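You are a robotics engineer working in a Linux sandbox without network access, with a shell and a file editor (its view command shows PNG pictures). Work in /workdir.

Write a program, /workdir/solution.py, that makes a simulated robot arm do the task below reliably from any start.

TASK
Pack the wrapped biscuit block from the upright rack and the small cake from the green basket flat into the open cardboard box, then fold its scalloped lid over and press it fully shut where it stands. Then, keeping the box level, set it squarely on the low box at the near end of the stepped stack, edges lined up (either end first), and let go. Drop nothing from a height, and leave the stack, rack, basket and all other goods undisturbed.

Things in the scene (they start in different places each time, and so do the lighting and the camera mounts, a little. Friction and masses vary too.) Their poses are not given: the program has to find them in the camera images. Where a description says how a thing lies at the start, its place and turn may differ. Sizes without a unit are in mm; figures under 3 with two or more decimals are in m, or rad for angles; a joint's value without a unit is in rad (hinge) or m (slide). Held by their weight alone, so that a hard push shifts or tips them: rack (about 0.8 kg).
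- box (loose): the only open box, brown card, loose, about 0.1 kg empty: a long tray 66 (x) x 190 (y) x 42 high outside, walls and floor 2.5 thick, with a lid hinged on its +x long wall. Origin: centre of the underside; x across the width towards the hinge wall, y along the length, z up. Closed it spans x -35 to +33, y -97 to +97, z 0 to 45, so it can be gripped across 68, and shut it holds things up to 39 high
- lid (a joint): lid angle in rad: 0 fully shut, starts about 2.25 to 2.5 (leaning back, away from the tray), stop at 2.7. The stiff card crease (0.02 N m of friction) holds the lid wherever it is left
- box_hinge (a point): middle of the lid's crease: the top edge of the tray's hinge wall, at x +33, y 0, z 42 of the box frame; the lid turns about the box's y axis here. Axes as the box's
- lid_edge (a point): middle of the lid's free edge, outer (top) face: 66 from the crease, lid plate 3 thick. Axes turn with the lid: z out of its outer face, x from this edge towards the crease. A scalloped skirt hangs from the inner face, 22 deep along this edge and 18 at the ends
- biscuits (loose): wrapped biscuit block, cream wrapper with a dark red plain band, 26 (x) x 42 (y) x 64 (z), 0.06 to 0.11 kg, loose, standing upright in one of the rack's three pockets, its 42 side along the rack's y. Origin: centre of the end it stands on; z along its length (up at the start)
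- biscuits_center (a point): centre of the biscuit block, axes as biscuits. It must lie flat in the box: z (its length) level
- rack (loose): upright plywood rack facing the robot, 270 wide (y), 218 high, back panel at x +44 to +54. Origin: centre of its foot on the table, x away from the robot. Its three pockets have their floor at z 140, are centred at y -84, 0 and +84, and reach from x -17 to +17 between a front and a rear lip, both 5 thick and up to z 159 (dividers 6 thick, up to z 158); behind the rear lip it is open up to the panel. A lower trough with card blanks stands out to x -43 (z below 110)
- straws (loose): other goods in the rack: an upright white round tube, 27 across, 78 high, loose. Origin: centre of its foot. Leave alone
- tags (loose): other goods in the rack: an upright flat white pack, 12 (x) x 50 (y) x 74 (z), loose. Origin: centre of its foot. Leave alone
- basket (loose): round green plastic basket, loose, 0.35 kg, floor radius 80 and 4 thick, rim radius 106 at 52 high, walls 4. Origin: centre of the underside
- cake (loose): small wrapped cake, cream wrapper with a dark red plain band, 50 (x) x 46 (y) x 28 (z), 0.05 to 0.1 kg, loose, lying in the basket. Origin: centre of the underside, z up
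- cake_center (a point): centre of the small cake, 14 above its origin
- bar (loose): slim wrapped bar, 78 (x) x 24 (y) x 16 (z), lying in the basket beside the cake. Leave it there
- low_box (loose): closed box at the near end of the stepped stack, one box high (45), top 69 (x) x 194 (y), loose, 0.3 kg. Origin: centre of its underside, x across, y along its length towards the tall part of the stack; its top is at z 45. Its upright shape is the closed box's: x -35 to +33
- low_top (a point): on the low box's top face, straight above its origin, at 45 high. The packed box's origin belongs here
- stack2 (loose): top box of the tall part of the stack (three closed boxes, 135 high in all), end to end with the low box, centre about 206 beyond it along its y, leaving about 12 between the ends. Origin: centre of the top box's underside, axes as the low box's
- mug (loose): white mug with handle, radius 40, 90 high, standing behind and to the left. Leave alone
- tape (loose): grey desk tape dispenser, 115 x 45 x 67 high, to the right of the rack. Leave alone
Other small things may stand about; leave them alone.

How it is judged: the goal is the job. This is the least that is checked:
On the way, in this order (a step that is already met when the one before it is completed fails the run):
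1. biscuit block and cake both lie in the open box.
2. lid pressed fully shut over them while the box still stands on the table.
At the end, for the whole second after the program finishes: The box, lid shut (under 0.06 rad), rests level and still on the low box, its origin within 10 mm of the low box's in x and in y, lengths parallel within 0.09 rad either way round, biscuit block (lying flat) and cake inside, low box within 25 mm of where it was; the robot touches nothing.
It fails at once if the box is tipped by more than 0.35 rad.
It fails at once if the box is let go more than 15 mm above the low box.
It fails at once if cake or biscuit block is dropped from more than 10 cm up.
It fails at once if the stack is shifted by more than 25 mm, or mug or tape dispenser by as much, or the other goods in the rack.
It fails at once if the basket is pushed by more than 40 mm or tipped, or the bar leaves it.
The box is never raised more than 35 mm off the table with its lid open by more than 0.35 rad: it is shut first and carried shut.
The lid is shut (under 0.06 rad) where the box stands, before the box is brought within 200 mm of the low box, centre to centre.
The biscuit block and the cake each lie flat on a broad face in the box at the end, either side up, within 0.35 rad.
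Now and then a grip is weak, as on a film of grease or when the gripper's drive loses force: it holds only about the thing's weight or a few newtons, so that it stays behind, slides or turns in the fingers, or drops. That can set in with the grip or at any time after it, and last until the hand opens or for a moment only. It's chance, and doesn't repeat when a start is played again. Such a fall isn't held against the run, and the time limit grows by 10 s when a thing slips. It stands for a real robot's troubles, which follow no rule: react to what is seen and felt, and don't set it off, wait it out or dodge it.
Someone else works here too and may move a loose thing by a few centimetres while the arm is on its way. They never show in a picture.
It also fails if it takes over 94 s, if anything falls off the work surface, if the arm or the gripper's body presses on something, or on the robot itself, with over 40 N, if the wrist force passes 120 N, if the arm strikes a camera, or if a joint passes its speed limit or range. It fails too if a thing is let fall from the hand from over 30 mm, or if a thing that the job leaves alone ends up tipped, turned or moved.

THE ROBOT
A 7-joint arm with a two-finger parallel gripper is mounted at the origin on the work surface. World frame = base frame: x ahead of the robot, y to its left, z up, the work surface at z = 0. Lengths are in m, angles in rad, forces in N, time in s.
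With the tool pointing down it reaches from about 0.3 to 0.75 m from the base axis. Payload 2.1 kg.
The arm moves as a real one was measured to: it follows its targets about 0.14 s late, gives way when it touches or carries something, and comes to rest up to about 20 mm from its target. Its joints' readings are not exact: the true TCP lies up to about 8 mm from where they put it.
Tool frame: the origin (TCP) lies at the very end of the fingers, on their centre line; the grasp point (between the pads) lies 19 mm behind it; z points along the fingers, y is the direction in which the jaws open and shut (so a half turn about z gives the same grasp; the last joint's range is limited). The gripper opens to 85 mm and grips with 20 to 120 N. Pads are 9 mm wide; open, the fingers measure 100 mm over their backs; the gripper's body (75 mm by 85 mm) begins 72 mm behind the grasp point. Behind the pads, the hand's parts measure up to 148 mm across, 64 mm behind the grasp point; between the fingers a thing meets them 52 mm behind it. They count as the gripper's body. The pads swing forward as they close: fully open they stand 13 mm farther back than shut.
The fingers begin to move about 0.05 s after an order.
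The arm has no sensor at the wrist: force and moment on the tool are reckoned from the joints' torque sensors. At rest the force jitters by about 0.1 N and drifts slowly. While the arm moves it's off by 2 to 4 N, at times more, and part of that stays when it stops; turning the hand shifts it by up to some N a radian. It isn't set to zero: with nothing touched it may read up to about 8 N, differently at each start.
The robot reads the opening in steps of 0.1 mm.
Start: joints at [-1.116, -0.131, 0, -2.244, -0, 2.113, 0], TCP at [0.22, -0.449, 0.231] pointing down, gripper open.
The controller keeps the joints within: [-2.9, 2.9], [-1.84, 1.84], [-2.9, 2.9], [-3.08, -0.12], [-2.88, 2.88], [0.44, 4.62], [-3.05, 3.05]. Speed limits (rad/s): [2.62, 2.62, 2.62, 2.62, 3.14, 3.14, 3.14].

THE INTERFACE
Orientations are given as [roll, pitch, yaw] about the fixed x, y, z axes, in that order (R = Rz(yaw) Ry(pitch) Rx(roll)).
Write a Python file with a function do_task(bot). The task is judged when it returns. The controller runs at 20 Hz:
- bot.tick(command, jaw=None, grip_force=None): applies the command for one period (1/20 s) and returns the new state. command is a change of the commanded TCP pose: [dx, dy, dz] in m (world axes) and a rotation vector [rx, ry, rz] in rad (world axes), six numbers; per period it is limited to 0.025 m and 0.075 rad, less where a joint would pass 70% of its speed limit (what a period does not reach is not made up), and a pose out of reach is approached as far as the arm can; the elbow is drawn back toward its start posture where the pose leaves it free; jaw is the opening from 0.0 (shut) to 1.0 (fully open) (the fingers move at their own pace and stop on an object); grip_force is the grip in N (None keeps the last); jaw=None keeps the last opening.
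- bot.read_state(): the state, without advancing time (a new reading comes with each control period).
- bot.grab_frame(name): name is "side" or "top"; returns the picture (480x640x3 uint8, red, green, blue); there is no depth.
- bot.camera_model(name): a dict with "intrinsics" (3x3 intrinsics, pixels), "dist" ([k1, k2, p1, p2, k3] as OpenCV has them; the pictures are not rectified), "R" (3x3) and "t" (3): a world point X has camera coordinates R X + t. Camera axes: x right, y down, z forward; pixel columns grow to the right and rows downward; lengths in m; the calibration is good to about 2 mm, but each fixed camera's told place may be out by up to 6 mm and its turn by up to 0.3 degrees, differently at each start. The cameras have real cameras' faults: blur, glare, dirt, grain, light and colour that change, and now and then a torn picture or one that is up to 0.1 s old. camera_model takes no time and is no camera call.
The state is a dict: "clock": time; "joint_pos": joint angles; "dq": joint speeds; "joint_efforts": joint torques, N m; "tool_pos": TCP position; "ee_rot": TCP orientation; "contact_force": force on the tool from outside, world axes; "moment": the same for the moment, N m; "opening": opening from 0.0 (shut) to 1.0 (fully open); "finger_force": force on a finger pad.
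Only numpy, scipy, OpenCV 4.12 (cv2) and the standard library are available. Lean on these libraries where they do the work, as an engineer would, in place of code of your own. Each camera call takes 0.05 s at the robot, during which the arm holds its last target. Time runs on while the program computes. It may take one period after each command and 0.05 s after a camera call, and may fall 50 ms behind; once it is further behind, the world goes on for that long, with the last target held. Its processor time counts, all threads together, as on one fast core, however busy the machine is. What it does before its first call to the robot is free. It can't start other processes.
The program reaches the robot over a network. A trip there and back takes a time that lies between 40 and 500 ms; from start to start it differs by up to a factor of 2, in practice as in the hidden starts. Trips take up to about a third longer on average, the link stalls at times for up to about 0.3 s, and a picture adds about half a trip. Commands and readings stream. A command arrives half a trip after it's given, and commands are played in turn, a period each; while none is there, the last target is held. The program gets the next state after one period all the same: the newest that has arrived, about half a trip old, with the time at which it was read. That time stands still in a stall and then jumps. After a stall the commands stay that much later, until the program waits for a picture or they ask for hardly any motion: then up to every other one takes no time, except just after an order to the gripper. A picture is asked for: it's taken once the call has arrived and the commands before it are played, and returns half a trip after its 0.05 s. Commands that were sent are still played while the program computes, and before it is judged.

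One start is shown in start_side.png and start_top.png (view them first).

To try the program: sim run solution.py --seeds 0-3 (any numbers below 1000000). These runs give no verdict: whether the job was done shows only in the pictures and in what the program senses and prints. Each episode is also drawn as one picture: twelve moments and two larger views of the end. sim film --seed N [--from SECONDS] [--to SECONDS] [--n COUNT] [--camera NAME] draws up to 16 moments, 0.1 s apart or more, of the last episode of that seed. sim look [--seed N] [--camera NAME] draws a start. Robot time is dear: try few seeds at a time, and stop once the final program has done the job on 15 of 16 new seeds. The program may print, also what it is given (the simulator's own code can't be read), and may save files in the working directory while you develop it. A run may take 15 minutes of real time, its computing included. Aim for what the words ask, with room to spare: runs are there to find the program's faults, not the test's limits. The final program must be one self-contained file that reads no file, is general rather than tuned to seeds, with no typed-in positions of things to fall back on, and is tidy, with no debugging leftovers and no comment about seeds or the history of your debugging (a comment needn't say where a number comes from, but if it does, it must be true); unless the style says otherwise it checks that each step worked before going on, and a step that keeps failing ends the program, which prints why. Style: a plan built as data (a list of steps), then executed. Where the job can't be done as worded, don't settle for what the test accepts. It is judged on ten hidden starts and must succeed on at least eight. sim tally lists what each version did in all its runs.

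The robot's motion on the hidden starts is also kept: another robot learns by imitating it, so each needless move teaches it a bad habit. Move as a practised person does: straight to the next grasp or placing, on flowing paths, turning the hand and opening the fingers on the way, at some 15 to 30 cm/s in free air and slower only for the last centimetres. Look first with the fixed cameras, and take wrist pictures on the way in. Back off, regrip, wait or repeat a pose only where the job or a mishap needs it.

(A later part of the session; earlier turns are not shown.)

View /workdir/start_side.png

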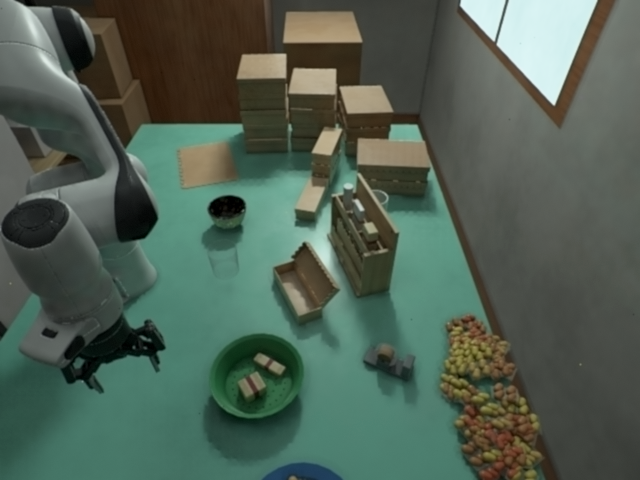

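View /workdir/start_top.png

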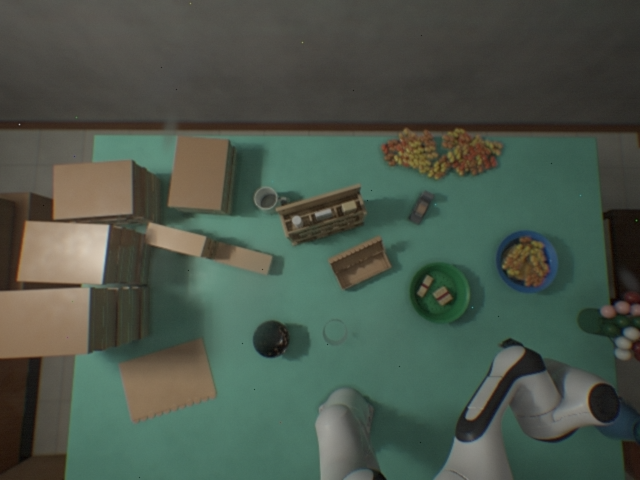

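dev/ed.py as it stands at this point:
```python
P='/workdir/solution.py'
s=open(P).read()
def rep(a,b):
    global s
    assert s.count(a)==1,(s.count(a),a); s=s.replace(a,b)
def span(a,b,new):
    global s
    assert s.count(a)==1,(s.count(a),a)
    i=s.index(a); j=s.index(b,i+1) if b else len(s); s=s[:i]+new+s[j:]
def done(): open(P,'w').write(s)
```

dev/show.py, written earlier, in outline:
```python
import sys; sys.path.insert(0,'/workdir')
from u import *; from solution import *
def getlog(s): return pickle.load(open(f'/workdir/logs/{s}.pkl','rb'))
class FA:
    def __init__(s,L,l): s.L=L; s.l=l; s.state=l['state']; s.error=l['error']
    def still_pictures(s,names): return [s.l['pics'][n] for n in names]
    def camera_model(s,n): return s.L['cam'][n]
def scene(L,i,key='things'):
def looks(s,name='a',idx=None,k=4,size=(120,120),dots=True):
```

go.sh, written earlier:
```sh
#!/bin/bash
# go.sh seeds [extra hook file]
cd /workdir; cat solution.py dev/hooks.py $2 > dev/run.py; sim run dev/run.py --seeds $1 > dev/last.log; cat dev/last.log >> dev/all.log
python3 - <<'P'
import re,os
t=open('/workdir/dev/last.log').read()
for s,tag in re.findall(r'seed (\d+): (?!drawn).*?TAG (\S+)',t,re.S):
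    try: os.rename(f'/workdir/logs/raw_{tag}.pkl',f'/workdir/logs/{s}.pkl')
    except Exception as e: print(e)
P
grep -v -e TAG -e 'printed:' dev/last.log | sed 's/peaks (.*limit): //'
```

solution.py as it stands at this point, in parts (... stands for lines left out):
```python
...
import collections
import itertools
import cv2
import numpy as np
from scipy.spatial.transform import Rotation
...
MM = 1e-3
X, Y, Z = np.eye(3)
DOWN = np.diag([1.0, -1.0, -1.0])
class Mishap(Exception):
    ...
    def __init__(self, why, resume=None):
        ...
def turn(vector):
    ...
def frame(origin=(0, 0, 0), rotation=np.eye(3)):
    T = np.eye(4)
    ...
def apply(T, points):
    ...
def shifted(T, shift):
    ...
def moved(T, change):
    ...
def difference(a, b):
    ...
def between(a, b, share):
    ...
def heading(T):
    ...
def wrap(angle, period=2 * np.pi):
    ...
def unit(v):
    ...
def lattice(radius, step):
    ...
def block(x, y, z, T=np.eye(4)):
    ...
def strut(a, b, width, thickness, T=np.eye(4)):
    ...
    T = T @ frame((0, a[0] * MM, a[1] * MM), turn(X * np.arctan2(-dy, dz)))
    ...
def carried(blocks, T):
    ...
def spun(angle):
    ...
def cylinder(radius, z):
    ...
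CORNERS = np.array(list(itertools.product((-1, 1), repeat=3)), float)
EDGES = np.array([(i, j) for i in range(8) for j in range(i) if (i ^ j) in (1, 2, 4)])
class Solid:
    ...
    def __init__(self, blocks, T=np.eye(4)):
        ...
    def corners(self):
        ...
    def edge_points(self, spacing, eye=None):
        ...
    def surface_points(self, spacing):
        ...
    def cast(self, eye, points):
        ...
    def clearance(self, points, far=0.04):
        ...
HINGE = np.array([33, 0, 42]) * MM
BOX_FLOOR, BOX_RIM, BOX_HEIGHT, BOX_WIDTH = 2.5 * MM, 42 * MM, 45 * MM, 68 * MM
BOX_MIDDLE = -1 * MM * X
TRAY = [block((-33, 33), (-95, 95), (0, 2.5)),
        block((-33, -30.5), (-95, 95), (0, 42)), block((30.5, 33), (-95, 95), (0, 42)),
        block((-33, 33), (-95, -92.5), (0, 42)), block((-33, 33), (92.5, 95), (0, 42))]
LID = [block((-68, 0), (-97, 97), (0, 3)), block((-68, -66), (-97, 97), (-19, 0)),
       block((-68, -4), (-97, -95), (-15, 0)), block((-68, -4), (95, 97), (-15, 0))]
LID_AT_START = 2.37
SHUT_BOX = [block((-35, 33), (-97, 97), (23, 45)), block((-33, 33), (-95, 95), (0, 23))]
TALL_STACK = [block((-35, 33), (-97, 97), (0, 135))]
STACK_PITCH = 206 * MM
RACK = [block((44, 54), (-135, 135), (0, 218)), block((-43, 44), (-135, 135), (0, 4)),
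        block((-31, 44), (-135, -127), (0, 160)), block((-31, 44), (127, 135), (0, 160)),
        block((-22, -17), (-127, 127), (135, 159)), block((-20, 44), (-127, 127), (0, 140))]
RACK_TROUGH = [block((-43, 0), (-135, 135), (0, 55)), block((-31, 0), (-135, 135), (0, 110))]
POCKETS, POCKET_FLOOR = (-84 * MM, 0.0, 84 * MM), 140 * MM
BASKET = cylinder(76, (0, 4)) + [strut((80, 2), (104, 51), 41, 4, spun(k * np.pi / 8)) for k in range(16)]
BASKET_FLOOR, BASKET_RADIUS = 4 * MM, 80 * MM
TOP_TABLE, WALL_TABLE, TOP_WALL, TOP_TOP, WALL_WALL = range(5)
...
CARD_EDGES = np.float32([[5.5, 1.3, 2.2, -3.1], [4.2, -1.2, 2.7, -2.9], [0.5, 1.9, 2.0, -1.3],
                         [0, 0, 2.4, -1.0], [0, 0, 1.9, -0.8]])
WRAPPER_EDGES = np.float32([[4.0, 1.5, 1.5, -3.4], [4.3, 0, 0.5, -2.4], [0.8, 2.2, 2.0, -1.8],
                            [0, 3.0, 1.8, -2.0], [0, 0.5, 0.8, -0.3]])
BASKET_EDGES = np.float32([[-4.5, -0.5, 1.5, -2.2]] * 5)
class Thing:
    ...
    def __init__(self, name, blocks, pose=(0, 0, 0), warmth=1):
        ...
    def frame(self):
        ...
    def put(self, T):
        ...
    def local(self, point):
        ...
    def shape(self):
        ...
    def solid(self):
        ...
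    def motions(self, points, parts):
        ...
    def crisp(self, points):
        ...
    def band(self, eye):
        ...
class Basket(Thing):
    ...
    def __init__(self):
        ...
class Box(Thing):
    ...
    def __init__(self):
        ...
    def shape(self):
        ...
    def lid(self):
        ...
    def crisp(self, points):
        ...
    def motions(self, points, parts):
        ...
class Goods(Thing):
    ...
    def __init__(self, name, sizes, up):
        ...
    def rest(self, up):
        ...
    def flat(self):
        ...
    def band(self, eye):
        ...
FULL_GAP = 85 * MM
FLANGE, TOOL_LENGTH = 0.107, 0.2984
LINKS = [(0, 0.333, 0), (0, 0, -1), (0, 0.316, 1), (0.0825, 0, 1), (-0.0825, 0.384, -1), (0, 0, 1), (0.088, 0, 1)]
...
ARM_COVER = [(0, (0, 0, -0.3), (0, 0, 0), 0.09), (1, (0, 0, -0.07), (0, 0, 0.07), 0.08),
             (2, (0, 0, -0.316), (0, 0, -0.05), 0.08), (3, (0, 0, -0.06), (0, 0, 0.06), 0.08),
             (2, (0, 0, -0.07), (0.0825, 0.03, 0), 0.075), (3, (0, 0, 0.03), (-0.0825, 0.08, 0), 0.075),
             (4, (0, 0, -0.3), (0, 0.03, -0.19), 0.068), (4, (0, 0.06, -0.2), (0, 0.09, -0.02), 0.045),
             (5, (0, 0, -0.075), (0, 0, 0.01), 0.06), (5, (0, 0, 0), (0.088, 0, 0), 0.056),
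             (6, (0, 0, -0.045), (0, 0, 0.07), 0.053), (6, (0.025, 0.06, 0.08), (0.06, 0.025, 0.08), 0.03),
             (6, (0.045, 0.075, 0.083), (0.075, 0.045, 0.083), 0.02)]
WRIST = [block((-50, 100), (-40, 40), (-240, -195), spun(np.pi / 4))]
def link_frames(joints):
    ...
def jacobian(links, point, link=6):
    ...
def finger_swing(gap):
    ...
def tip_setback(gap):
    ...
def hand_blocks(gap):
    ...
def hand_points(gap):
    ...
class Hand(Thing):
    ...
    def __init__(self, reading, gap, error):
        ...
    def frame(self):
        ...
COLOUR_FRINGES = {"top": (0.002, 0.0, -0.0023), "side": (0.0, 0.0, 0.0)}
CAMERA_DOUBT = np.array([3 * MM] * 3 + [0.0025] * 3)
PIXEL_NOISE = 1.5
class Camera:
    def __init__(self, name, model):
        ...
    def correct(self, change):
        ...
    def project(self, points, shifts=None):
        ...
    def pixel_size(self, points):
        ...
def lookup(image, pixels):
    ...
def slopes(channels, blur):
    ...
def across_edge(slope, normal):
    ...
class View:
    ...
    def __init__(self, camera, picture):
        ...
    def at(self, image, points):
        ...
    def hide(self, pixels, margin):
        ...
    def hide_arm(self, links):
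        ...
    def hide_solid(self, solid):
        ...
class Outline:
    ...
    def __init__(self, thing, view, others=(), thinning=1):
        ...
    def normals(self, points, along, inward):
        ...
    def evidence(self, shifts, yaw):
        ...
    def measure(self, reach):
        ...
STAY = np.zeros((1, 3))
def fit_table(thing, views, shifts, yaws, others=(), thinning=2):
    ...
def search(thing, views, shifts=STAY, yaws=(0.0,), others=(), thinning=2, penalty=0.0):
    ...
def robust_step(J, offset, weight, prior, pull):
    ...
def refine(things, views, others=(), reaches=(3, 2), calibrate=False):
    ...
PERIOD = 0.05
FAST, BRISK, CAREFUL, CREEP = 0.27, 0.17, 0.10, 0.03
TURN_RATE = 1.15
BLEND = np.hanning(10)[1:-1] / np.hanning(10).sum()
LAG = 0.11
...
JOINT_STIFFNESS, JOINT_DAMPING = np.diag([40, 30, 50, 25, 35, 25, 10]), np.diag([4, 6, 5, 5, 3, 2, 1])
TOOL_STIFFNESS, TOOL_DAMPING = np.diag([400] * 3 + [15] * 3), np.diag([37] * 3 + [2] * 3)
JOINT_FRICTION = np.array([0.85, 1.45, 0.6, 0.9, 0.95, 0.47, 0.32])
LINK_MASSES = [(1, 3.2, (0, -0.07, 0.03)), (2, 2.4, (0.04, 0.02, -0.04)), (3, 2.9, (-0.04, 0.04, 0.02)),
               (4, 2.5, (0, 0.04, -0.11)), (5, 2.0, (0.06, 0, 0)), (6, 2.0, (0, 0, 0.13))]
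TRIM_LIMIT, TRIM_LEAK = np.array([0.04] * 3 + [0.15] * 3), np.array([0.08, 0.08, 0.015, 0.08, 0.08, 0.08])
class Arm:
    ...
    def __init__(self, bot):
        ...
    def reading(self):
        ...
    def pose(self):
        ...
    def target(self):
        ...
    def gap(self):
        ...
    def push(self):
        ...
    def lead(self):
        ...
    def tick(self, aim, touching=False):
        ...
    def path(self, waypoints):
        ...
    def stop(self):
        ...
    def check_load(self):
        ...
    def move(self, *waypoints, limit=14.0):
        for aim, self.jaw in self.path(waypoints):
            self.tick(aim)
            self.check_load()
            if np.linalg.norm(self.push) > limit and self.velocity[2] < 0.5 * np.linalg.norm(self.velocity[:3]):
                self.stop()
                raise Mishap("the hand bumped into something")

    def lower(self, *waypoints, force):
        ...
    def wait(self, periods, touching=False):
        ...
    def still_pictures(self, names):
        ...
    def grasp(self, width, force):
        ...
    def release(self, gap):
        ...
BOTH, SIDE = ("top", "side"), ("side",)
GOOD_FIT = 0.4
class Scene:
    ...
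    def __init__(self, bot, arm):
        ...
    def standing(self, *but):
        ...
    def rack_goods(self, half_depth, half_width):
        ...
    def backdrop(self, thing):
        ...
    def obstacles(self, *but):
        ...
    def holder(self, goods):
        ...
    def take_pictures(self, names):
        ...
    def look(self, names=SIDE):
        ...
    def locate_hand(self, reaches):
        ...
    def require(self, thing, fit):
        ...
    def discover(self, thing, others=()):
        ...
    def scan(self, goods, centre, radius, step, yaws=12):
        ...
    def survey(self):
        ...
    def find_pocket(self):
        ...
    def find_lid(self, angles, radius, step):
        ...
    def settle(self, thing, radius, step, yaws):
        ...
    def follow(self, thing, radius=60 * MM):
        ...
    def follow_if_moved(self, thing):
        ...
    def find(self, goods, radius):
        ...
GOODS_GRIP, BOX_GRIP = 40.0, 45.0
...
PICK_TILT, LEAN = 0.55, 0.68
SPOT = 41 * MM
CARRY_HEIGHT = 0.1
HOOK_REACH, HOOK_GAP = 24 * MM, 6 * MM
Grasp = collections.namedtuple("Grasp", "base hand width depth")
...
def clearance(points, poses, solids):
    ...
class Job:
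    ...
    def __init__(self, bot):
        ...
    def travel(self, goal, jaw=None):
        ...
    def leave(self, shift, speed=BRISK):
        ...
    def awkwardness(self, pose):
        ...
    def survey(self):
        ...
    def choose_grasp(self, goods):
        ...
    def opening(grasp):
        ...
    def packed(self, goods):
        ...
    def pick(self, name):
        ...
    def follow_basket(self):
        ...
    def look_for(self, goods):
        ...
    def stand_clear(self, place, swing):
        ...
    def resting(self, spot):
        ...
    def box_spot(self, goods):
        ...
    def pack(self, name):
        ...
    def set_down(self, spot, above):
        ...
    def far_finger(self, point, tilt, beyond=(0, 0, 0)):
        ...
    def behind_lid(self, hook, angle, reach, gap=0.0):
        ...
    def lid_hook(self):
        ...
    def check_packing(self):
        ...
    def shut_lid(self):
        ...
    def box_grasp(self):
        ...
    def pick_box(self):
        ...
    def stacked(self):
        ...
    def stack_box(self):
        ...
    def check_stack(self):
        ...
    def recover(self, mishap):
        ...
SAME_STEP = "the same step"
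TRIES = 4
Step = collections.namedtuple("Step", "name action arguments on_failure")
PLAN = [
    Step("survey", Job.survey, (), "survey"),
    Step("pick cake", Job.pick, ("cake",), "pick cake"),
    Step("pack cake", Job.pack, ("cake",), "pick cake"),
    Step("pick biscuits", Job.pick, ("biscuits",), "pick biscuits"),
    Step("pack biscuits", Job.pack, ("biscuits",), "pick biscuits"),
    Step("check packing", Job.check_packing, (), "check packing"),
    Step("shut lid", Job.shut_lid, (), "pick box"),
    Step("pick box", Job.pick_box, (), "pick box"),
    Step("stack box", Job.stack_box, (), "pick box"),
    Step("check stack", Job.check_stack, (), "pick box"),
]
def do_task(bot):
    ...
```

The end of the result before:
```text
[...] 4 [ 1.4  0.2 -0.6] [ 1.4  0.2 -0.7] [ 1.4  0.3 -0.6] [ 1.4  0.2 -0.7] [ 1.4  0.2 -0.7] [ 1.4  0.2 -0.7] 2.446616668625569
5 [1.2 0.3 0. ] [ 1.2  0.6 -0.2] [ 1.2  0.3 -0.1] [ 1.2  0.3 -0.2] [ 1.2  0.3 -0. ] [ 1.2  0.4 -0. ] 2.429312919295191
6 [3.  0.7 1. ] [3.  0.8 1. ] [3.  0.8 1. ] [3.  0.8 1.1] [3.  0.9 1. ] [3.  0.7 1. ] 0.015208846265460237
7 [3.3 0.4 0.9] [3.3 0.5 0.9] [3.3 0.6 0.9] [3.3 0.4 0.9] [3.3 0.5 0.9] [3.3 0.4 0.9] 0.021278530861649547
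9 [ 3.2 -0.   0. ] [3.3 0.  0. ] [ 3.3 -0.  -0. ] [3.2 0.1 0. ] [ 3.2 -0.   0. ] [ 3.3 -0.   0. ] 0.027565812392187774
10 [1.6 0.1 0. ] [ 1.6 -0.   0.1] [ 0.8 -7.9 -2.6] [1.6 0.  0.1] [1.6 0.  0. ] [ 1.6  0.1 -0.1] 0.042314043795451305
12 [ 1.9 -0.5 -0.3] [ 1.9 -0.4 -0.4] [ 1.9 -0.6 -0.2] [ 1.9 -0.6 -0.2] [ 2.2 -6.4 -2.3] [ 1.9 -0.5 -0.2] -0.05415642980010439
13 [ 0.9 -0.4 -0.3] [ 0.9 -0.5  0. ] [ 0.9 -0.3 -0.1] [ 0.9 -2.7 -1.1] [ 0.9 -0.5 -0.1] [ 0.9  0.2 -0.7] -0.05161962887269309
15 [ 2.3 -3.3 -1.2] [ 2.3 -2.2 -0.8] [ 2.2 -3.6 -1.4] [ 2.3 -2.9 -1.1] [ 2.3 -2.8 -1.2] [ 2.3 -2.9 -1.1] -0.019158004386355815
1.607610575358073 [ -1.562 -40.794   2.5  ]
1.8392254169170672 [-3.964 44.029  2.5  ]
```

```bash
cd /workdir/dev; python3 - <<'E'
from ed import *
rep('''        for aim, self.jaw in self.path(waypoints):
            self.tick(aim)
            self.check_load()
            if np.linalg.norm(self.push) > limit and self.velocity[2] < 0.5 * np.linalg.norm(self.velocity[:3]):
''','''        """Follow the waypoints, and stop if a force over `limit` lasts."""
        for aim, self.jaw in self.path(waypoints):
            before = self.push
            self.tick(aim)
            self.check_load()
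            if min(np.linalg.norm(before), np.linalg.norm(self.push)) > limit:
''')
done()
E
./go.sh 7-10; python3 show.py 8 7 9 10 | grep -v ==
```

```text
seed 7: ran (29.62 s, 0.38 s of it while the program computed)
  {'wrist_N': 16.92, 'joint_speed': 0.44}
    19.8 s, pick box: the hand bumped into something
    done: the box is 2.7 mm across, -0.1 mm along and -0.000 rad off the low box, lid at 0.02 rad
seed 8: ran (30.53 s, 1.34 s of it while the program computed)
  {'wrist_N': 9.69, 'joint_speed': 0.54}; upsets: ['box was moved 16 mm at 6.5 s']
    18.5 s, check packing: the cake is not seen lying flat in the box
    22.0 s, check packing: the cake is not seen lying flat in the box
    25.5 s, check packing: the cake is not seen lying flat in the box
    29.2 s, check packing: the cake is not seen lying flat in the box
    giving up: 'check packing' failed 4 times
seed 9: ran (30.18 s, 0.46 s of it while the program computed)
  {'wrist_N': 11.97, 'joint_speed': 0.41}; upsets: ['box was moved 22 mm at 4.9 s']
    done: the box is 3.2 mm across, -0.3 mm along and -0.008 rad off the low box, lid at -0.07 rad
seed 10: ran (23.07 s, 2.09 s of it while the program computed)
  {'wrist_N': 7.49, 'joint_speed': 0.39}
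    7.0 s, pack cake: the box is not to be seen (fit 0.26)
    10.8 s, pick cake: the cake is not to be found
    14.4 s, pick cake: the cake is not to be found
    17.9 s, pick cake: the cake is not to be found
    21.5 s, pick cake: the cake is not to be found
    giving up: 'pick cake' failed 4 times
seed 7 drawn, picture: /workdir/pics/film_27_7.png
seed 8 drawn, picture: /workdir/pics/film_27_8.png
seed 9 drawn, picture: /workdir/pics/film_27_9.png
seed 10 drawn, picture: /workdir/pics/film_27_10.png
4 run
seed 8
  0.4 hand err [-5.2 -3.9  1. ] miss [ 0.  0. -0.] dq 0.001
  3.0 hand err [-7.9 -6.2 -0.8] miss [ 0.5 -1.4  2.1] dq 0.180
  3.0   bar fit 3.69 moved [-0.2 -0.3] [-0.005]
  3.0   cake fit 2.25 moved [-0.1  0.5] [-0.026]
  4.5 grasp None gap 48.1 force 42.4 miss [ 0.7 -1.2 -0.3 -3.5  0.3  0.5]
  7.6 hand err [-3.3 -6.4  0.1] miss [-0.9  1.2 -2.8] dq 0.058
  7.6   box fit 0.52 moved [ 8.5 13.8] [0.005 0.021] lid 2.45
  8.9 lower -> 0.2 miss [-0.4  0.4  0.2  0.7  1.5  1.8] push [-6.2  2.8 17.5]
 11.0 hand err [-3.2 -8.5 -0.4] miss [-0.4 -0.3 -3.6] dq 0.004
 11.0   rack fit 1.62 moved [-0.1 -0.1] [0.002]
 11.0   biscuit block fit 1.35 moved [-0.8  1.4] [0.013]
 12.6 grasp None gap 40.3 force 43.7 miss [ 4.  -3.1 -4.2 -0.2 -4.5  0. ]
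 15.7 hand err [-0.8 -8.6 -0.2] miss [-0.5  1.9 -3.9] dq 0.071
 15.7   box fit 0.58 moved [-0.  -0.8] [0.002 0.012] lid 2.47
 16.9 lower -> 0.0 miss [0.1 0.7 0.  0.4 2.2 1.6] push [-2.4  1.7  7.1]
 18.5 hand err [-1.9 -8.5 -0.1] miss [ 0.9 -2.7 -7.5] dq 0.104
 18.5   box fit 0.71 moved [ 0.8 -0. ] [-0.007 -0.035] lid 2.43
 18.5   cake fit 0.54 moved [ 0.9 -0.5] [0.04] in box [  1. -41.   2.]
 20.4 hand err [-1.6 -5.4 -0.5] miss [-0.3  2.4 -3.2] dq 0.002
 20.4   box fit 2.94 moved [-0.5 -0.2] [0.002 0.012] lid 2.44
 20.4   cake fit 2.93 moved [0.3 0.7] [0.029] in box [  2. -41.   2.]
 20.4   cake fit 2.96 moved [6.2 0.7] [-0.349] in box [  2. -41.   2.]
 20.4   cake fit 2.90 moved [-0.   0.6] [0.394] in box [  1. -41.   2.]
 20.4   cake fit 0.33 moved [0.9 0.6] [-0.012]
 20.4   cake fit 0.97 moved [ 1.7 -2.7] [0.108]
 20.4   cake fit 0.84 moved [-2.7 -0.6] [0.369]
 20.4   cake fit -1.17 moved [7.  8.7] [0.3] in box [ -4. -57.   2.]
 20.4   cake fit -0.49 moved [ 5.2 -7.1] [0.106] in box [ -5. -60.   2.]
 20.4   cake fit -1.73 moved [ 1.2 -8. ] [0.035] in box [  3. -61.   2.]
 22.0 hand err [-1.9 -9.1 -1.2] miss [-0.7  0.4 -4.7] dq 0.020
 22.0   box fit 0.74 moved [0.5 0.3] [-0.002 -0.014] lid 2.43
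 22.0   cake fit 0.52 moved [-0.4 -0.8] [-0.01] in box [  1. -41.   2.]
 23.9 hand err [-1.6 -5.5 -0.8] miss [-0.3  2.1 -3.3] dq 0.002
 23.9   box fit 2.94 moved [-0.7 -0.3] [0.002 0.017] lid 2.45
 23.9   cake fit 2.84 moved [0.  0.5] [0.027] in box [  2. -41.   2.]
 23.9   cake fit 2.86 moved [6.  0.6] [-0.349] in box [  2. -41.   2.]
 23.9   cake fit 2.80 moved [-0.2  0.5] [0.397] in box [  1. -41.   2.]
 23.9   cake fit 0.66 moved [1.6 2. ] [0.046]
 23.9   cake fit 0.95 moved [-4.3  1.7] [0.051]
 23.9   cake fit 0.82 moved [-1.2 -2.3] [0.328]
 23.9   cake fit -1.22 moved [6.4 9.7] [0.313] in box [ -4. -55.   2.]
 23.9   cake fit -1.59 moved [ 6.4 -4.1] [-0.143] in box [ -4. -57.   2.]
 23.9   cake fit -1.47 moved [ 1.3 -7.9] [0.063] in box [  3. -61.   2.]
 25.5 hand err [-3.6 -9.3 -1.9] miss [-0.7  0.4 -4.8] dq 0.022
 25.5   box fit 0.84 moved [0.6 0.1] [-0.002 -0.018] lid 2.43
 25.5   cake fit 0.51 moved [-0.7 -0.7] [-0.006] in box [  1. -41.   2.]
 27.6 hand err [-1.3 -5.3 -0.9] miss [-4.5  3.1 -1.9] dq 0.007
 27.6   box fit 2.95 moved [-0.5 -0. ] [0.001 0.013] lid 2.44
 27.6   cake fit 2.91 moved [0.3 0.6] [0.026] in box [  2. -41.   2.]
 27.6   cake fit 2.93 moved [6.2 0.6] [-0.349] in box [  2. -41.   2.]
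 27.6   cake fit 2.34 moved [-0.1  0.5] [0.392] in box [  1. -41.   2.]
 27.6   cake fit 0.63 moved [2.3 1.3] [0.002]
 27.6   cake fit 0.87 moved [ 1.6 -2.8] [0.089]
 27.6   cake fit 0.88 moved [-2.5 -0.1] [0.375]
 27.6   cake fit -1.31 moved [6.8 9. ] [0.253] in box [ -4. -56.   2.]
 27.6   cake fit -0.50 moved [ 6.1 -5.9] [-0.021] in box [ -4. -59.   2.]
 27.6   cake fit -1.78 moved [ 1.  -8.3] [0.016] in box [  3. -61.   2.]
 29.2 hand err [-2.1 -9.1 -1.9] miss [-0.7  0.  -3.8] dq 0.023
 29.2   box fit 0.74 moved [0.5 0.1] [-0.001 -0.013] lid 2.43
 29.2   cake fit 0.47 moved [-0.4 -0.8] [-0.012] in box [  1. -41.   2.]
seed 7
  0.4 hand err [-5.8 -0.9  0.4] miss [ 0. -0.  0.] dq 0.003
  2.5 hand err [-8.9 -1.6 -1.2] miss [ 1.6 -0.2 -5. ] dq 0.038
  2.5   bar fit 3.74 moved [0.1 0. ] [-0.005]
  2.5   cake fit 2.43 moved [0.1 0.5] [-0.006]
  4.1 grasp None gap 44.1 force 42.1 miss [ 1.4 -0.7 -0.4 -2.2 -2.  -2.6]
  6.2 hand err [-6.4 -1.5 -0.4] miss [-0.   0.2 -4.7] dq 0.028
  6.2   box fit 0.82 moved [-1.4  0.7] [0.022 0.013] lid 2.33
  7.4 lower -> -0.6 miss [-0.6  0.2 -0.6  1.3  1.   1.2] push [-9.7  4.2 21.6]
  9.9 hand err [-5.6 -3.7 -0.2] miss [-1.2 -1.5 -3.5] dq 0.014
  9.9   rack fit 1.96 moved [-0.2 -0.2] [-0.001]
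  9.9   biscuit block fit 0.60 moved [-0.6  1.5] [0.003]
 11.6 grasp None gap 40.0 force 42.0 miss [ 1.6  0.3 -0.1 -0.5 -2.1 -0. ]
 14.2 hand err [-6.5 -2.4  1.1] miss [-5.2 -0.7 -1.9] dq 0.077
 14.2   box fit 0.82 moved [ 1.  -0.2] [-0.017 -0.012] lid 2.32
 15.4 lower -> 3.7 miss [-1.3 -0.4  3.7  3.3  5.1  0.8] push [-2.7  3.4  9.5]
 17.0 hand err [-6.8 -2.3  1.2] miss [ 1.2 -1.2 -8. ] dq 0.074
 17.0   box fit 0.90 moved [ 0.5 -0.7] [-0.001 -0.011] lid 2.31
 17.0   cake fit 0.98 moved [-1.6  0.1] [-0.005] in box [ -2. -41.   2.]
 17.0   biscuit block fit 1.41 moved [-2.  -3.9] [0.02] in box [-4. 37.  2.]
 19.7 lower -> 2.4 miss [ 1.3 -1.1  2.4 -0.5  1.7  0.9] push [-12.7   3.6  19.5]
 21.1 hand err [-7.3 -2.5  0.8] miss [ 0.5  0.8 -5.3] dq 0.011
 21.1   box fit 2.24 moved [-0.8  1.5] [ 0.009 -0.009] lid -0.01
 22.6 grasp None gap 66.8 force 49.0 miss [ 1.7 -1.4  0.8 -0.8 -0.9 -1. ]
 25.4 hand err [-3.3 -5.3 -0.3] miss [-1.4 -1.4 -3. ] dq 0.015
 25.4   low box fit -0.00 moved [-3.3 53.2] [-0.011]
 26.7 lower -> 0.4 miss [ 0.9 -0.7  0.4 -3.7 -0.9  1.8] push [-0.3 -4.   9.2]
 28.2 hand err [-2.2 -5.8 -0.6] miss [-0.3 -0.9  1.8] dq 0.005
 28.2   box fit 2.01 moved [ 2.6 -0.6] [-0.     0.032] lid 0.02
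seed 9
  0.4 hand err [-1.7  0.8 -1.5] miss [-0.1  0.  -0. ] dq 0.003
  2.2 hand err [-4.2  0.6 -2. ] miss [ 2.4 -1.4 -0.4] dq 0.016
  2.2   bar fit 3.50 moved [ 1.1 -0.1] [-0.007]
  2.2   cake fit 3.68 moved [ 0.3 -0.1] [-0.01]
  3.7 grasp None gap 48.0 force 43.0 miss [ 0.8 -1.1 -0.5 -3.4  0.3  1.6]
  5.6 hand err [-6.4  0.3 -3.2] miss [ 0.6 -1.5 -1.8] dq 0.084
  5.6   box fit 0.75 moved [-20.2  -9.5] [-0.002  0.014] lid 2.46
  7.3 lower -> -6.2 miss [ 1.7 -0.8 -6.2 -5.2  0.3  2. ] push [-0.3 -0.2  0.7]
  9.8 hand err [-1.8 -1.6 -1.8] miss [ 1.  -0.1 -4.6] dq 0.060
  9.8   rack fit 1.22 moved [ 0.1 -0.1] [0.]
  9.8   biscuit block fit 0.73 moved [0.1 0.5] [-0.092]
 11.4 grasp None gap 40.0 force 42.4 miss [ 2.  -0.5  0.2 -4.2 -3.9  2.2]
 14.5 hand err [-1.7 -1.5 -1.9] miss [ 1.6 -0.2 -2.4] dq 0.030
 14.5   box fit 1.15 moved [ 0.4 -1. ] [ 0.001 -0.01 ] lid 2.45
 15.7 lower -> -1.2 miss [ 0.1  1.4 -1.2  1.   1.6  2.1] push [-0.   1.9  5.6]
 17.3 hand err [-3.3 -2.5 -3.1] miss [ 1.6 -0.4 -8. ] dq 0.079
 17.3   box fit 1.19 moved [0.4 0. ] [-0.009 -0.008] lid 2.44
 17.3   cake fit 1.92 moved [ 1.9 -0.5] [0.03] in box [  2. -41.   2.]
 17.3   biscuit block fit 2.23 moved [-1.  -0.3] [0.028] in box [-3. 41.  2.]
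 20.1 lower -> -1.5 miss [ 0.4 -1.4 -1.5 -1.   2.3  0.8] push [-8.   3.8 15.4]
 21.3 hand err [-2.8 -1.4 -2.4] miss [ 0.5 -0.2 -5. ] dq 0.014
 21.3   box fit 1.62 moved [0.6 0.1] [0.01  0.016] lid 0.02
 22.8 grasp None gap 66.7 force 49.7 miss [ 1.5 -0.8  1.9 -1.4 -2.5  0.3]
 26.1 hand err [ 2.1 -3.1 -2.4] miss [ 0.5 -1.5 -3.5] dq 0.007
 26.1   low box fit 0.89 moved [-1.4 -1.2] [-0.011]
 27.4 lower -> 2.4 miss [ 1.5 -2.4  2.4 -8.5 -7.3  6.1] push [-2.5 -2.5  7.8]
 28.9 hand err [ 2.9 -3.8 -2. ] miss [-1.3  0.5  1. ] dq 0.013
 28.9   box fit 1.30 moved [3.1 0.9] [-0.008 -0.082] lid -0.07
seed 10
  0.4 hand err [-4.2  1.4  0.8] miss [ 0. -0.  0.] dq 0.002
  2.6 hand err [-5.   0.4  0.2] miss [ 5.   0.3 -2.7] dq 0.075
  2.6   bar fit 3.13 moved [ 0.1 -0.4] [-0.008]
  2.6   cake fit 1.75 moved [0.4 0.3] [-0.024]
  4.2 grasp None gap 48.1 force 42.7 miss [ 0.9 -1.2 -0.1 -3.7  0.3  0.9]
  7.0 hand err [-8.3  0.4 -1.1] miss [ 4.8  4.2 -3.9] dq 0.059
  7.0   box fit 0.26 moved [-1.4  0.7] [0.017 0.018] lid 2.37
  9.0 hand err [-5.1  1.6 -1.2] miss [ 1.3  3.6 -3.2] dq 0.003
  9.0   box fit 2.75 moved [-0.1  0. ] [0.    0.004] lid 2.36
  9.0   cake fit -2.44 moved [ -0.6 -12.9] [0.057]
  9.0   cake fit -2.48 moved [-1.9  2.4] [-0.093]
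  9.0   cake fit -1.87 moved [-3.7 -0.5] [-0.225]
  9.0   cake fit -2.48 moved [-2.9 -1.9] [0.08]
  9.0   cake fit -2.13 moved [ 1. -6.] [0.038]
  9.0   cake fit -2.50 moved [-2.3 -1.6] [0.449]
  9.0   cake fit -0.03 moved [-3.2 -0.3] [0.132]
  9.0   cake fit 0.55 moved [ -0.4 -12. ] [0.19]
  9.0   cake fit 0.06 moved [-3.3 -8.5] [0.021]
 10.8 hand err [-4.1  0.6 -0.6] miss [ 0.7 -2.4 -3.5] dq 0.027
 10.8   box fit 2.41 moved [ 0.1 -0.2] [-0.002 -0.001] lid 2.35
 10.8   cake fit -2.40 moved [-5.5 -6.5] [-0.03]
 10.8   cake fit -2.77 moved [-2.2 -9.5] [0.051]
 10.8   cake fit -2.58 moved [6.2 5.8] [0.128]
 10.8   cake fit -2.42 moved [-3.4 -2.2] [0.074]
 10.8   cake fit -2.26 moved [-7.6 -6.6] [0.23]
 10.8   cake fit -2.46 moved [-5.8  2.4] [0.13]
 10.8   cake fit -0.02 moved [-3.5 -0.5] [0.094]
 10.8   cake fit 0.59 moved [ -1.1 -12.5] [0.153]
 10.8   cake fit 0.12 moved [-3.4 -8.4] [0.045]
 12.5 hand err [-4.8  1.4 -0.8] miss [ 4.1  2.8 -3.5] dq 0.003
 12.5   box fit 2.75 moved [-0.   0.2] [ 0.001 -0.001] lid 2.35
 12.5   cake fit -2.42 moved [ -0.5 -11.4] [0.057]
 12.5   cake fit -1.63 moved [ 1.  -5.4] [0.131]
 12.5   cake fit -2.32 moved [4.3 1.5] [0.127]
 12.5   cake fit -2.36 moved [-1.1 -3.6] [-0.068]
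 12.5   cake fit -1.54 moved [-0.1 -0.2] [-0.176]
 12.5   cake fit -2.38 moved [ 1.9 -2.8] [0.066]
 12.5   cake fit -0.05 moved [-3.1 -0.3] [0.126]
 12.5   cake fit 0.37 moved [-1.4 -4.9] [0.249]
 12.5   cake fit -0.05 moved [-3.8 -8.5] [-0.005]
 14.4 hand err [-4.6  0.5 -0.5] miss [ 3.6 -2.7 -2.9] dq 0.071
 14.4   box fit 2.41 moved [-0.  -0.1] [-0.001 -0.001] lid 2.35
 14.4   cake fit -2.37 moved [-1.9 -9.7] [-0.15]
 14.4   cake fit -2.54 moved [-3.2 -6.5] [0.163]
 14.4   cake fit -2.65 moved [3.4 5.5] [0.124]
 14.4   cake fit -2.55 moved [-3.6 -2.4] [0.097]
 14.4   cake fit -2.60 moved [-2.4 -1.6] [0.451]
 14.4   cake fit -2.83 moved [-8.5 -1.7] [-0.18]
 14.4   cake fit -0.07 moved [-3.1 -0.2] [0.119]
 14.4   cake fit 0.12 moved [-4.2 -2.1] [0.174]
 14.4   cake fit 0.10 moved [-2.7 -8.4] [0.055]
 16.1 hand err [-4.6  1.8 -0.4] miss [ 4.   2.8 -3.6] dq 0.004
 16.1   box fit 2.76 moved [0.1 0.1] [0.002 0.001] lid 2.35
 16.1   cake fit -2.37 moved [5.4 5.7] [0.052]
 16.1   cake fit -2.49 moved [-1.8  1.3] [-0.092]
 16.1   cake fit -1.81 moved [ 0.4 -0.6] [0.002]
 16.1   cake fit -2.57 moved [-3.1 -2.1] [0.089]
 16.1   cake fit -1.83 moved [-0.3 -0.9] [-0.074]
 16.1   cake fit -2.22 moved [ 0.4 -5.2] [-0.092]
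 16.1   cake fit -0.06 moved [-3.2 -0.4] [0.137]
 16.1   cake fit 0.37 moved [-0.8 -4.7] [0.255]
 16.1   cake fit 0.08 moved [-3.4 -8.6] [0.031]
 17.9 hand err [-3.8  0.4 -0.5] miss [ 0.4 -3.8 -3.6] dq 0.003
 17.9   box fit 2.42 moved [-0.1 -0.2] [-0.002 -0.   ] lid 2.35
 17.9   cake fit -2.57 moved [-0.4  6. ] [0.128]
 17.9   cake fit -2.64 moved [-3.1  6. ] [-0.129]
 17.9   cake fit -2.58 moved [-0.8  8.4] [-0.135]
 17.9   cake fit -2.58 moved [-3.6 -2.4] [0.069]
 17.9   cake fit -2.36 moved [-8.3 -5.3] [0.258]
 17.9   cake fit -2.84 moved [-8.2 -1.2] [-0.182]
 17.9   cake fit -0.10 moved [-3.2 -0. ] [0.112]
 17.9   cake fit 0.63 moved [ -0.9 -11.6] [0.151]
 17.9   cake fit 0.03 moved [-3.5 -8.5] [0.01]
 19.7 hand err [-4.6  1.4 -0.5] miss [ 3.5  2.8 -3.3] dq 0.002
 19.7   box fit 2.76 moved [0.1 0.2] [0.002 0.001] lid 2.35
 19.7   cake fit -2.34 moved [-0.4  4.2] [0.107]
 19.7   cake fit -2.39 moved [-1.6  0.2] [-0.006]
 19.7   cake fit -1.72 moved [0.1 0.4] [0.113]
 19.7   cake fit -2.58 moved [-2.7 -1.8] [0.075]
 19.7   cake fit -1.63 moved [ 0.1 -0. ] [-0.177]
 19.7   cake fit -2.11 moved [6.  2.9] [0.175]
 19.7   cake fit -0.05 moved [-3.1 -0.2] [0.12]
 19.7   cake fit -0.00 moved [-4.4 -2. ] [0.192]
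 19.7   cake fit 0.00 moved [-2.9 -8.7] [-0.012]
 21.5 hand err [-3.5  0.3 -0.5] miss [ 0.1 -3.9 -3.5] dq 0.004
 21.5   box fit 2.43 moved [-0.  -0.1] [-0.001  0.002] lid 2.36
 21.5   cake fit -2.50 moved [-5.7 -6.6] [-0.016]
 21.5   cake fit -2.69 moved [0.4 8.7] [-0.131]
 21.5   cake fit -2.58 moved [2.8 6.2] [0.13]
 21.5   cake fit -2.50 moved [-3.6 -2.5] [0.092]
 21.5   cake fit -2.22 moved [-5.6 -5.5] [0.164]
 21.5   cake fit -2.77 moved [-8.4 -1.5] [-0.158]
 21.5   cake fit -0.04 moved [-3.3 -0.4] [0.094]
 21.5   cake fit 0.59 moved [ -0.8 -12.5] [0.168]
 21.5   cake fit 0.06 moved [-3.2 -8.5] [0.026]
```

```bash
cd /workdir/dev; python3 - <<'E'
from show import *
ticks(9,'b',0,30)
A=[];B=[]
for s in (7,9,0):
    L=getlog(s); sc=scene(L,len(L['looks'])-1); l=L['looks'][-1]; s0=scene(L,0); c=apply(sc.low_box.frame,(0,-.06,.06))
    A+=[overlay(l['pics'][v.camera.name],v,[sc.box,sc.low_box],k=8,size=(60,70),centre=c) for v in sc.views]+[overlay(L['looks'][0]['pics'][v.camera.name],v,[s0.low_box],k=8,size=(60,70),centre=c) for v in s0.views]
save('a',grid(A,4))
E
```

View /workdir/pics/a.png

View /workdir/pics/b.png

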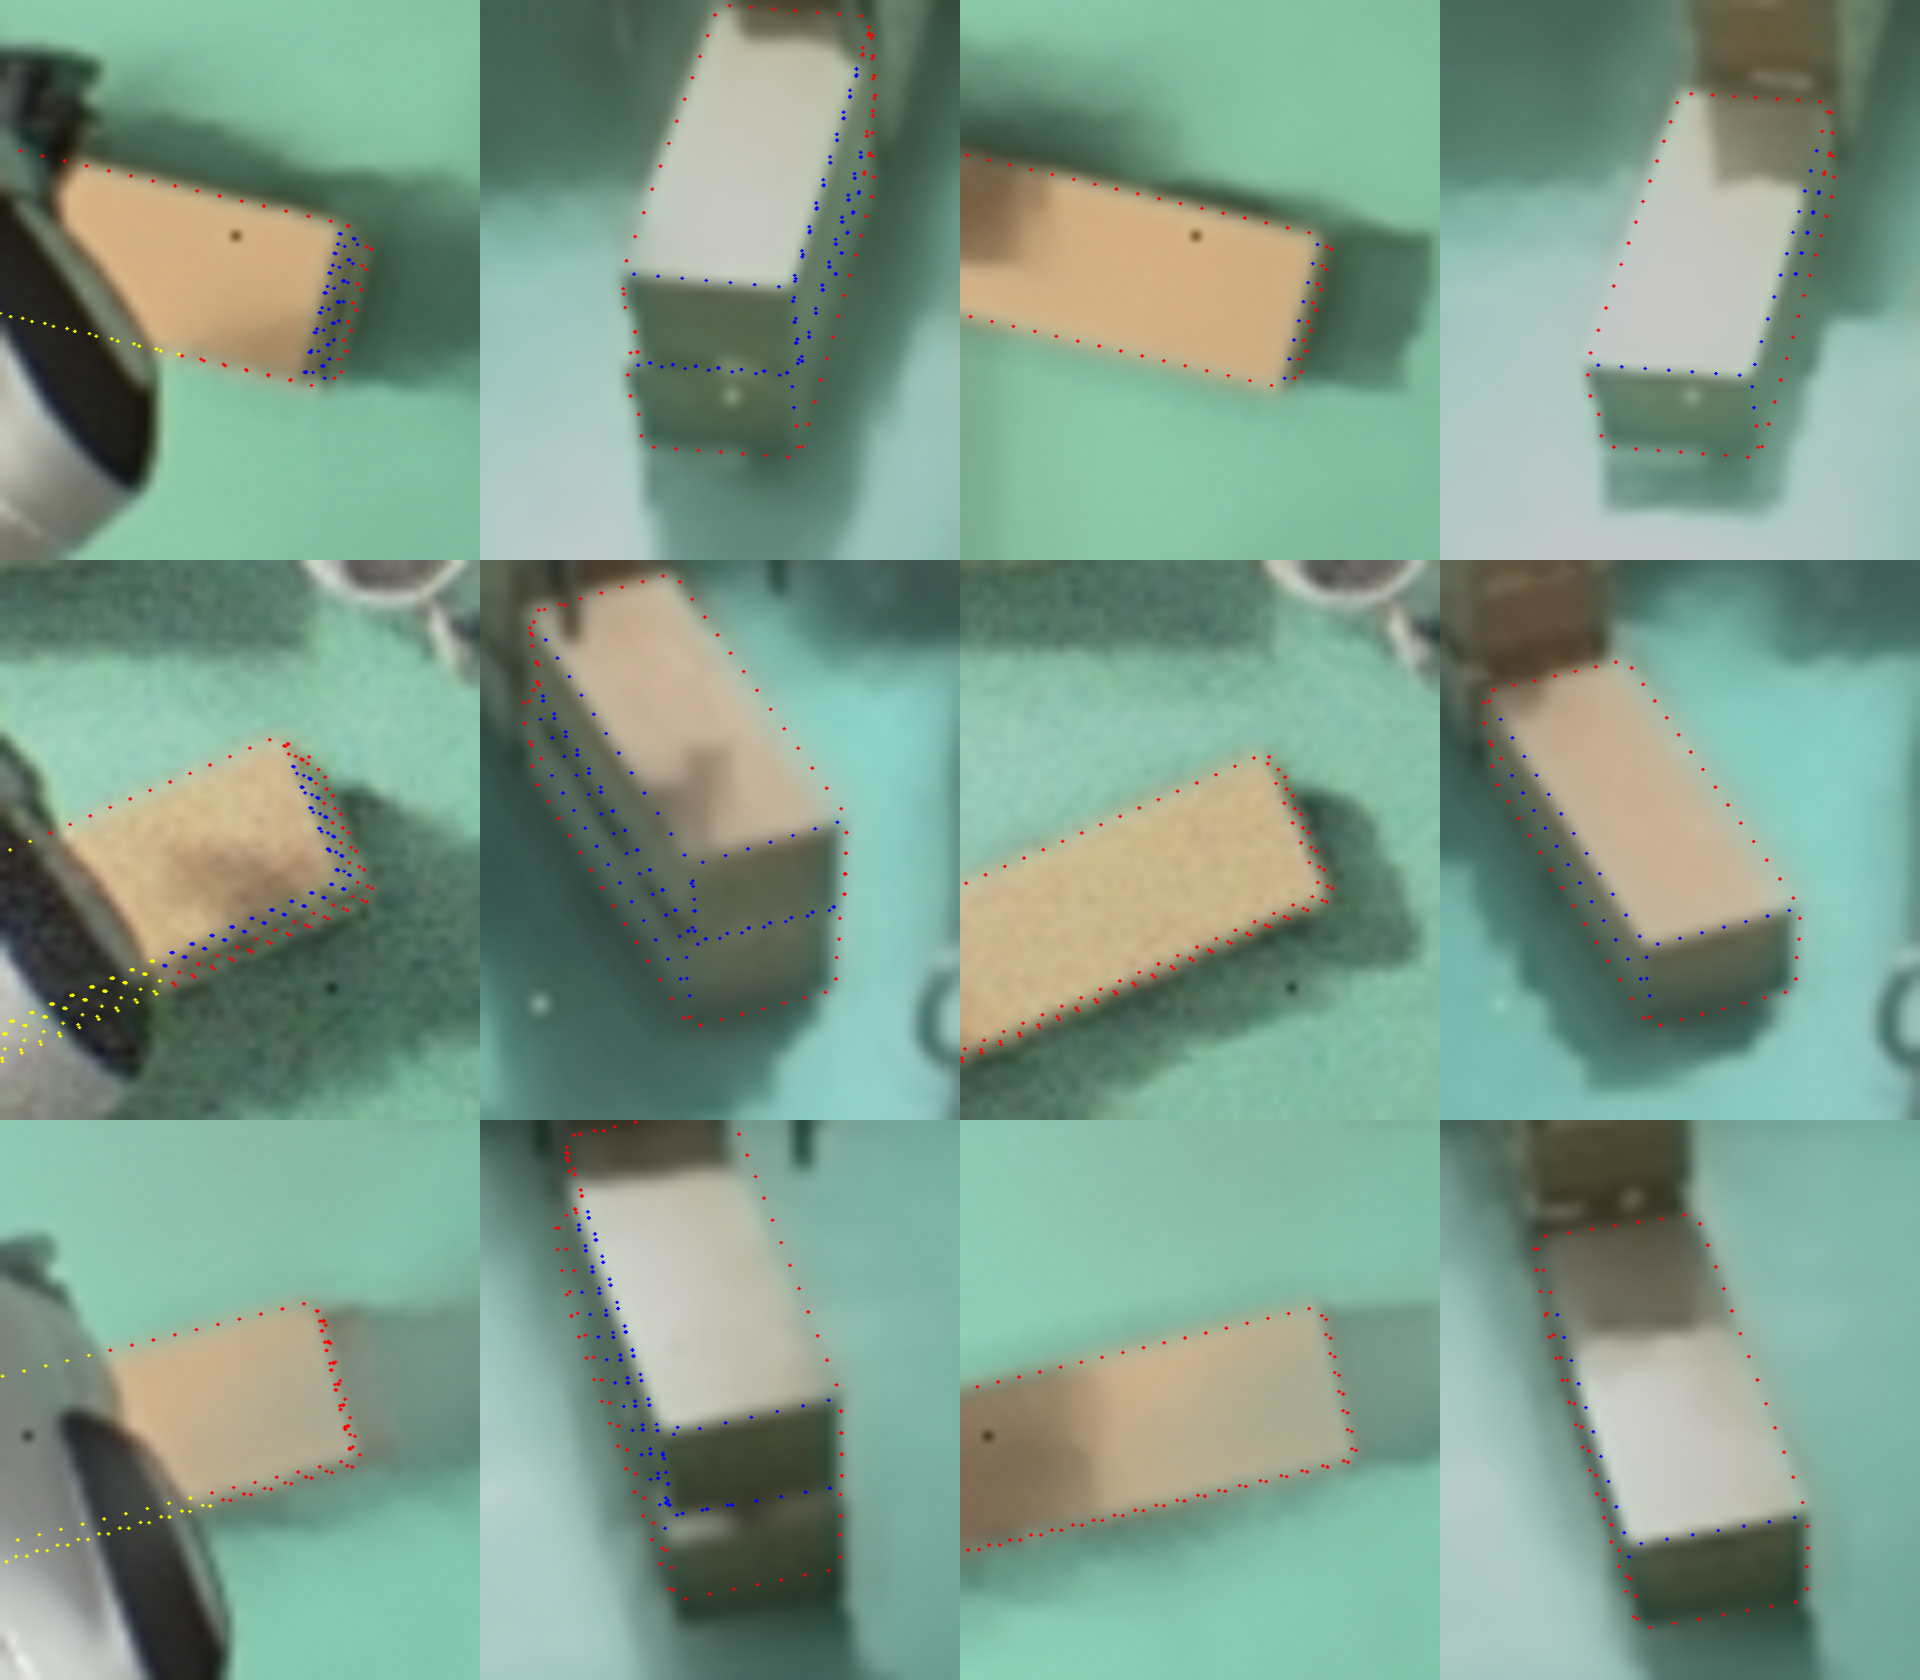

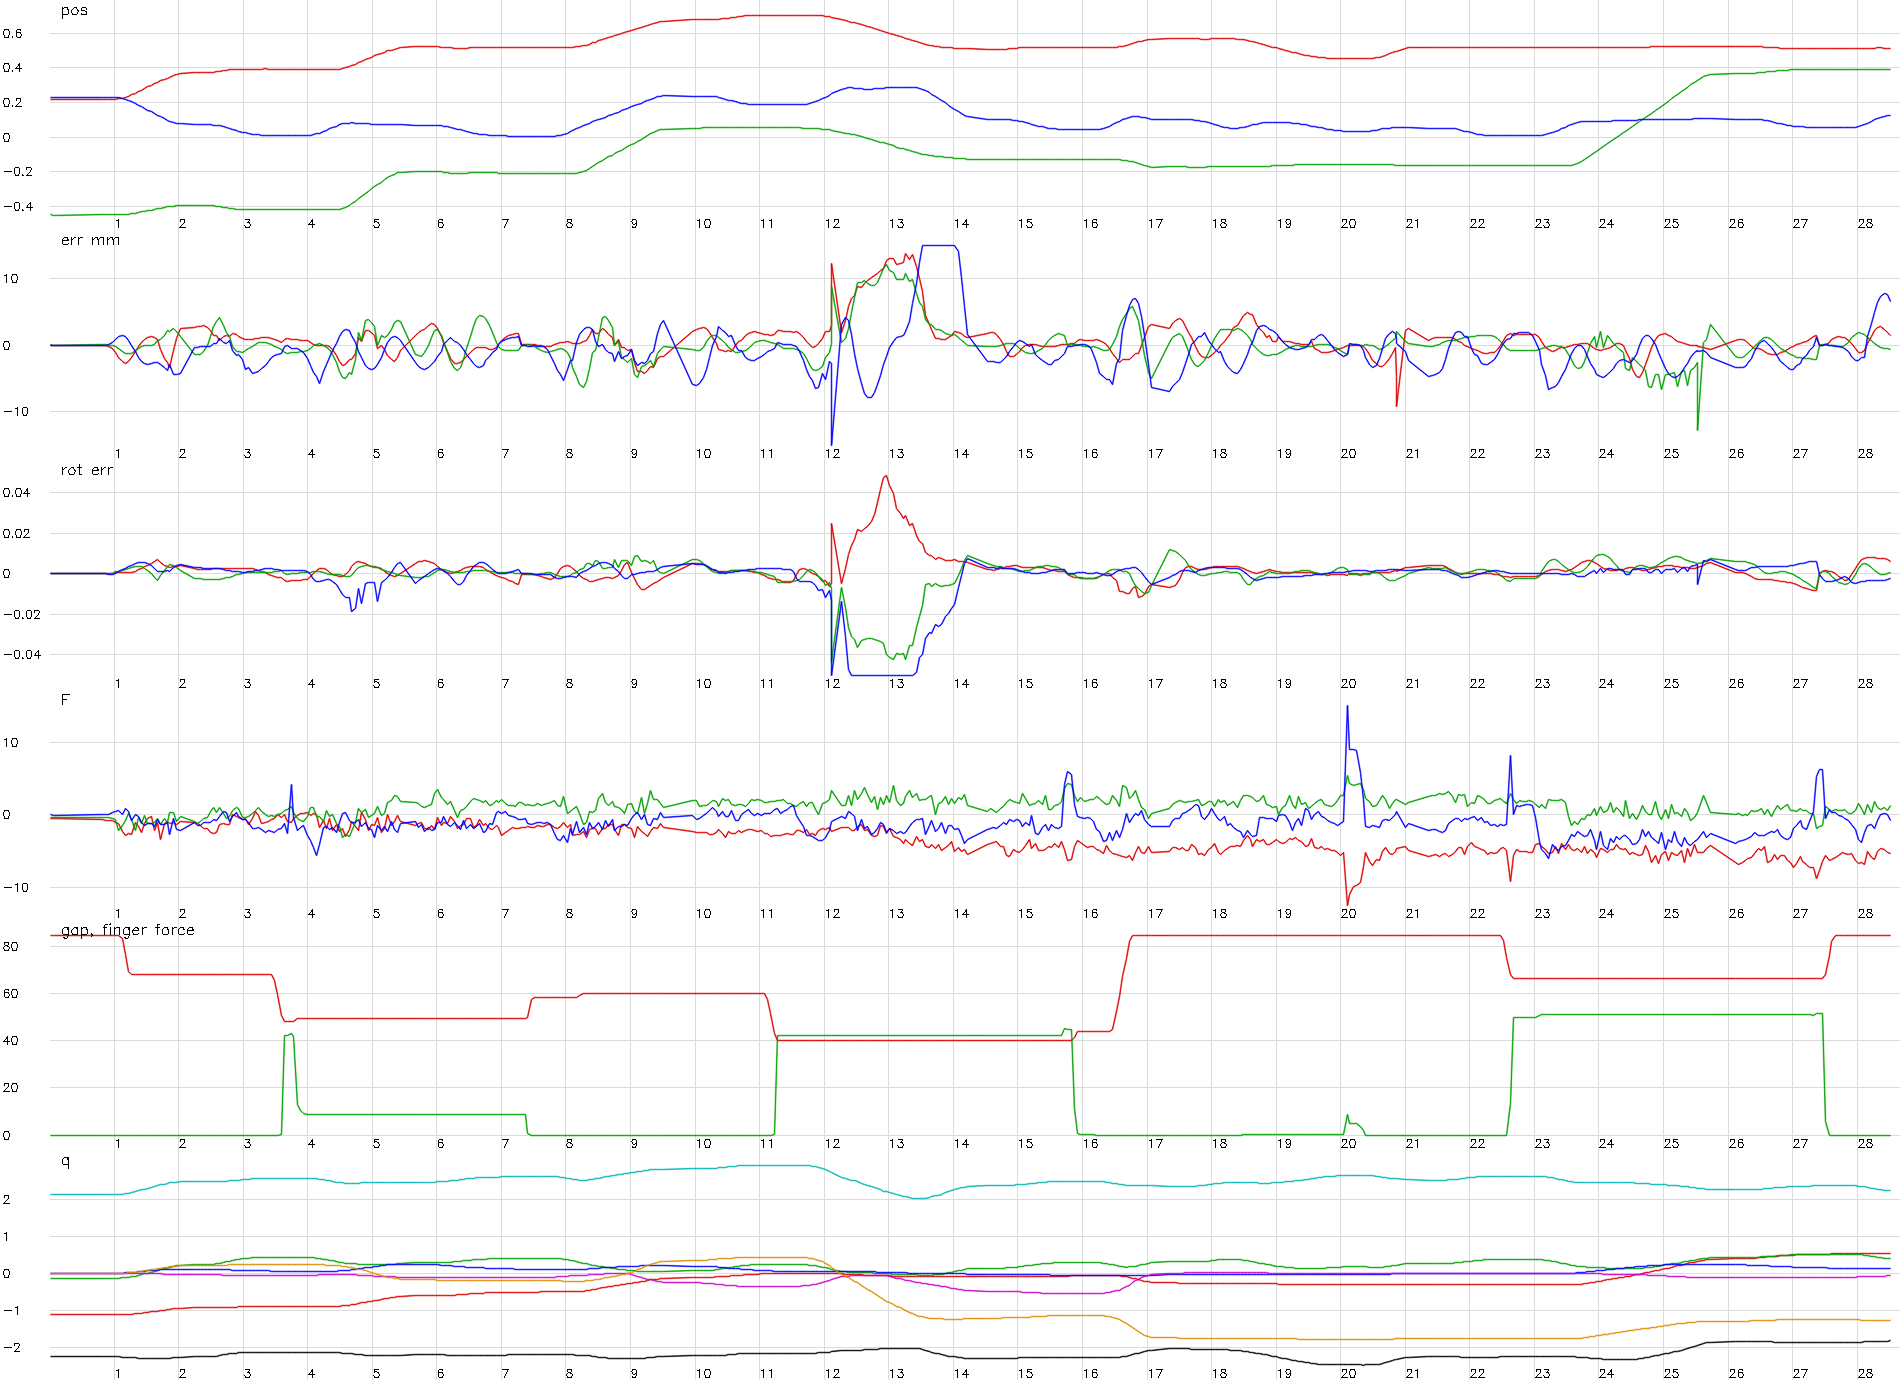

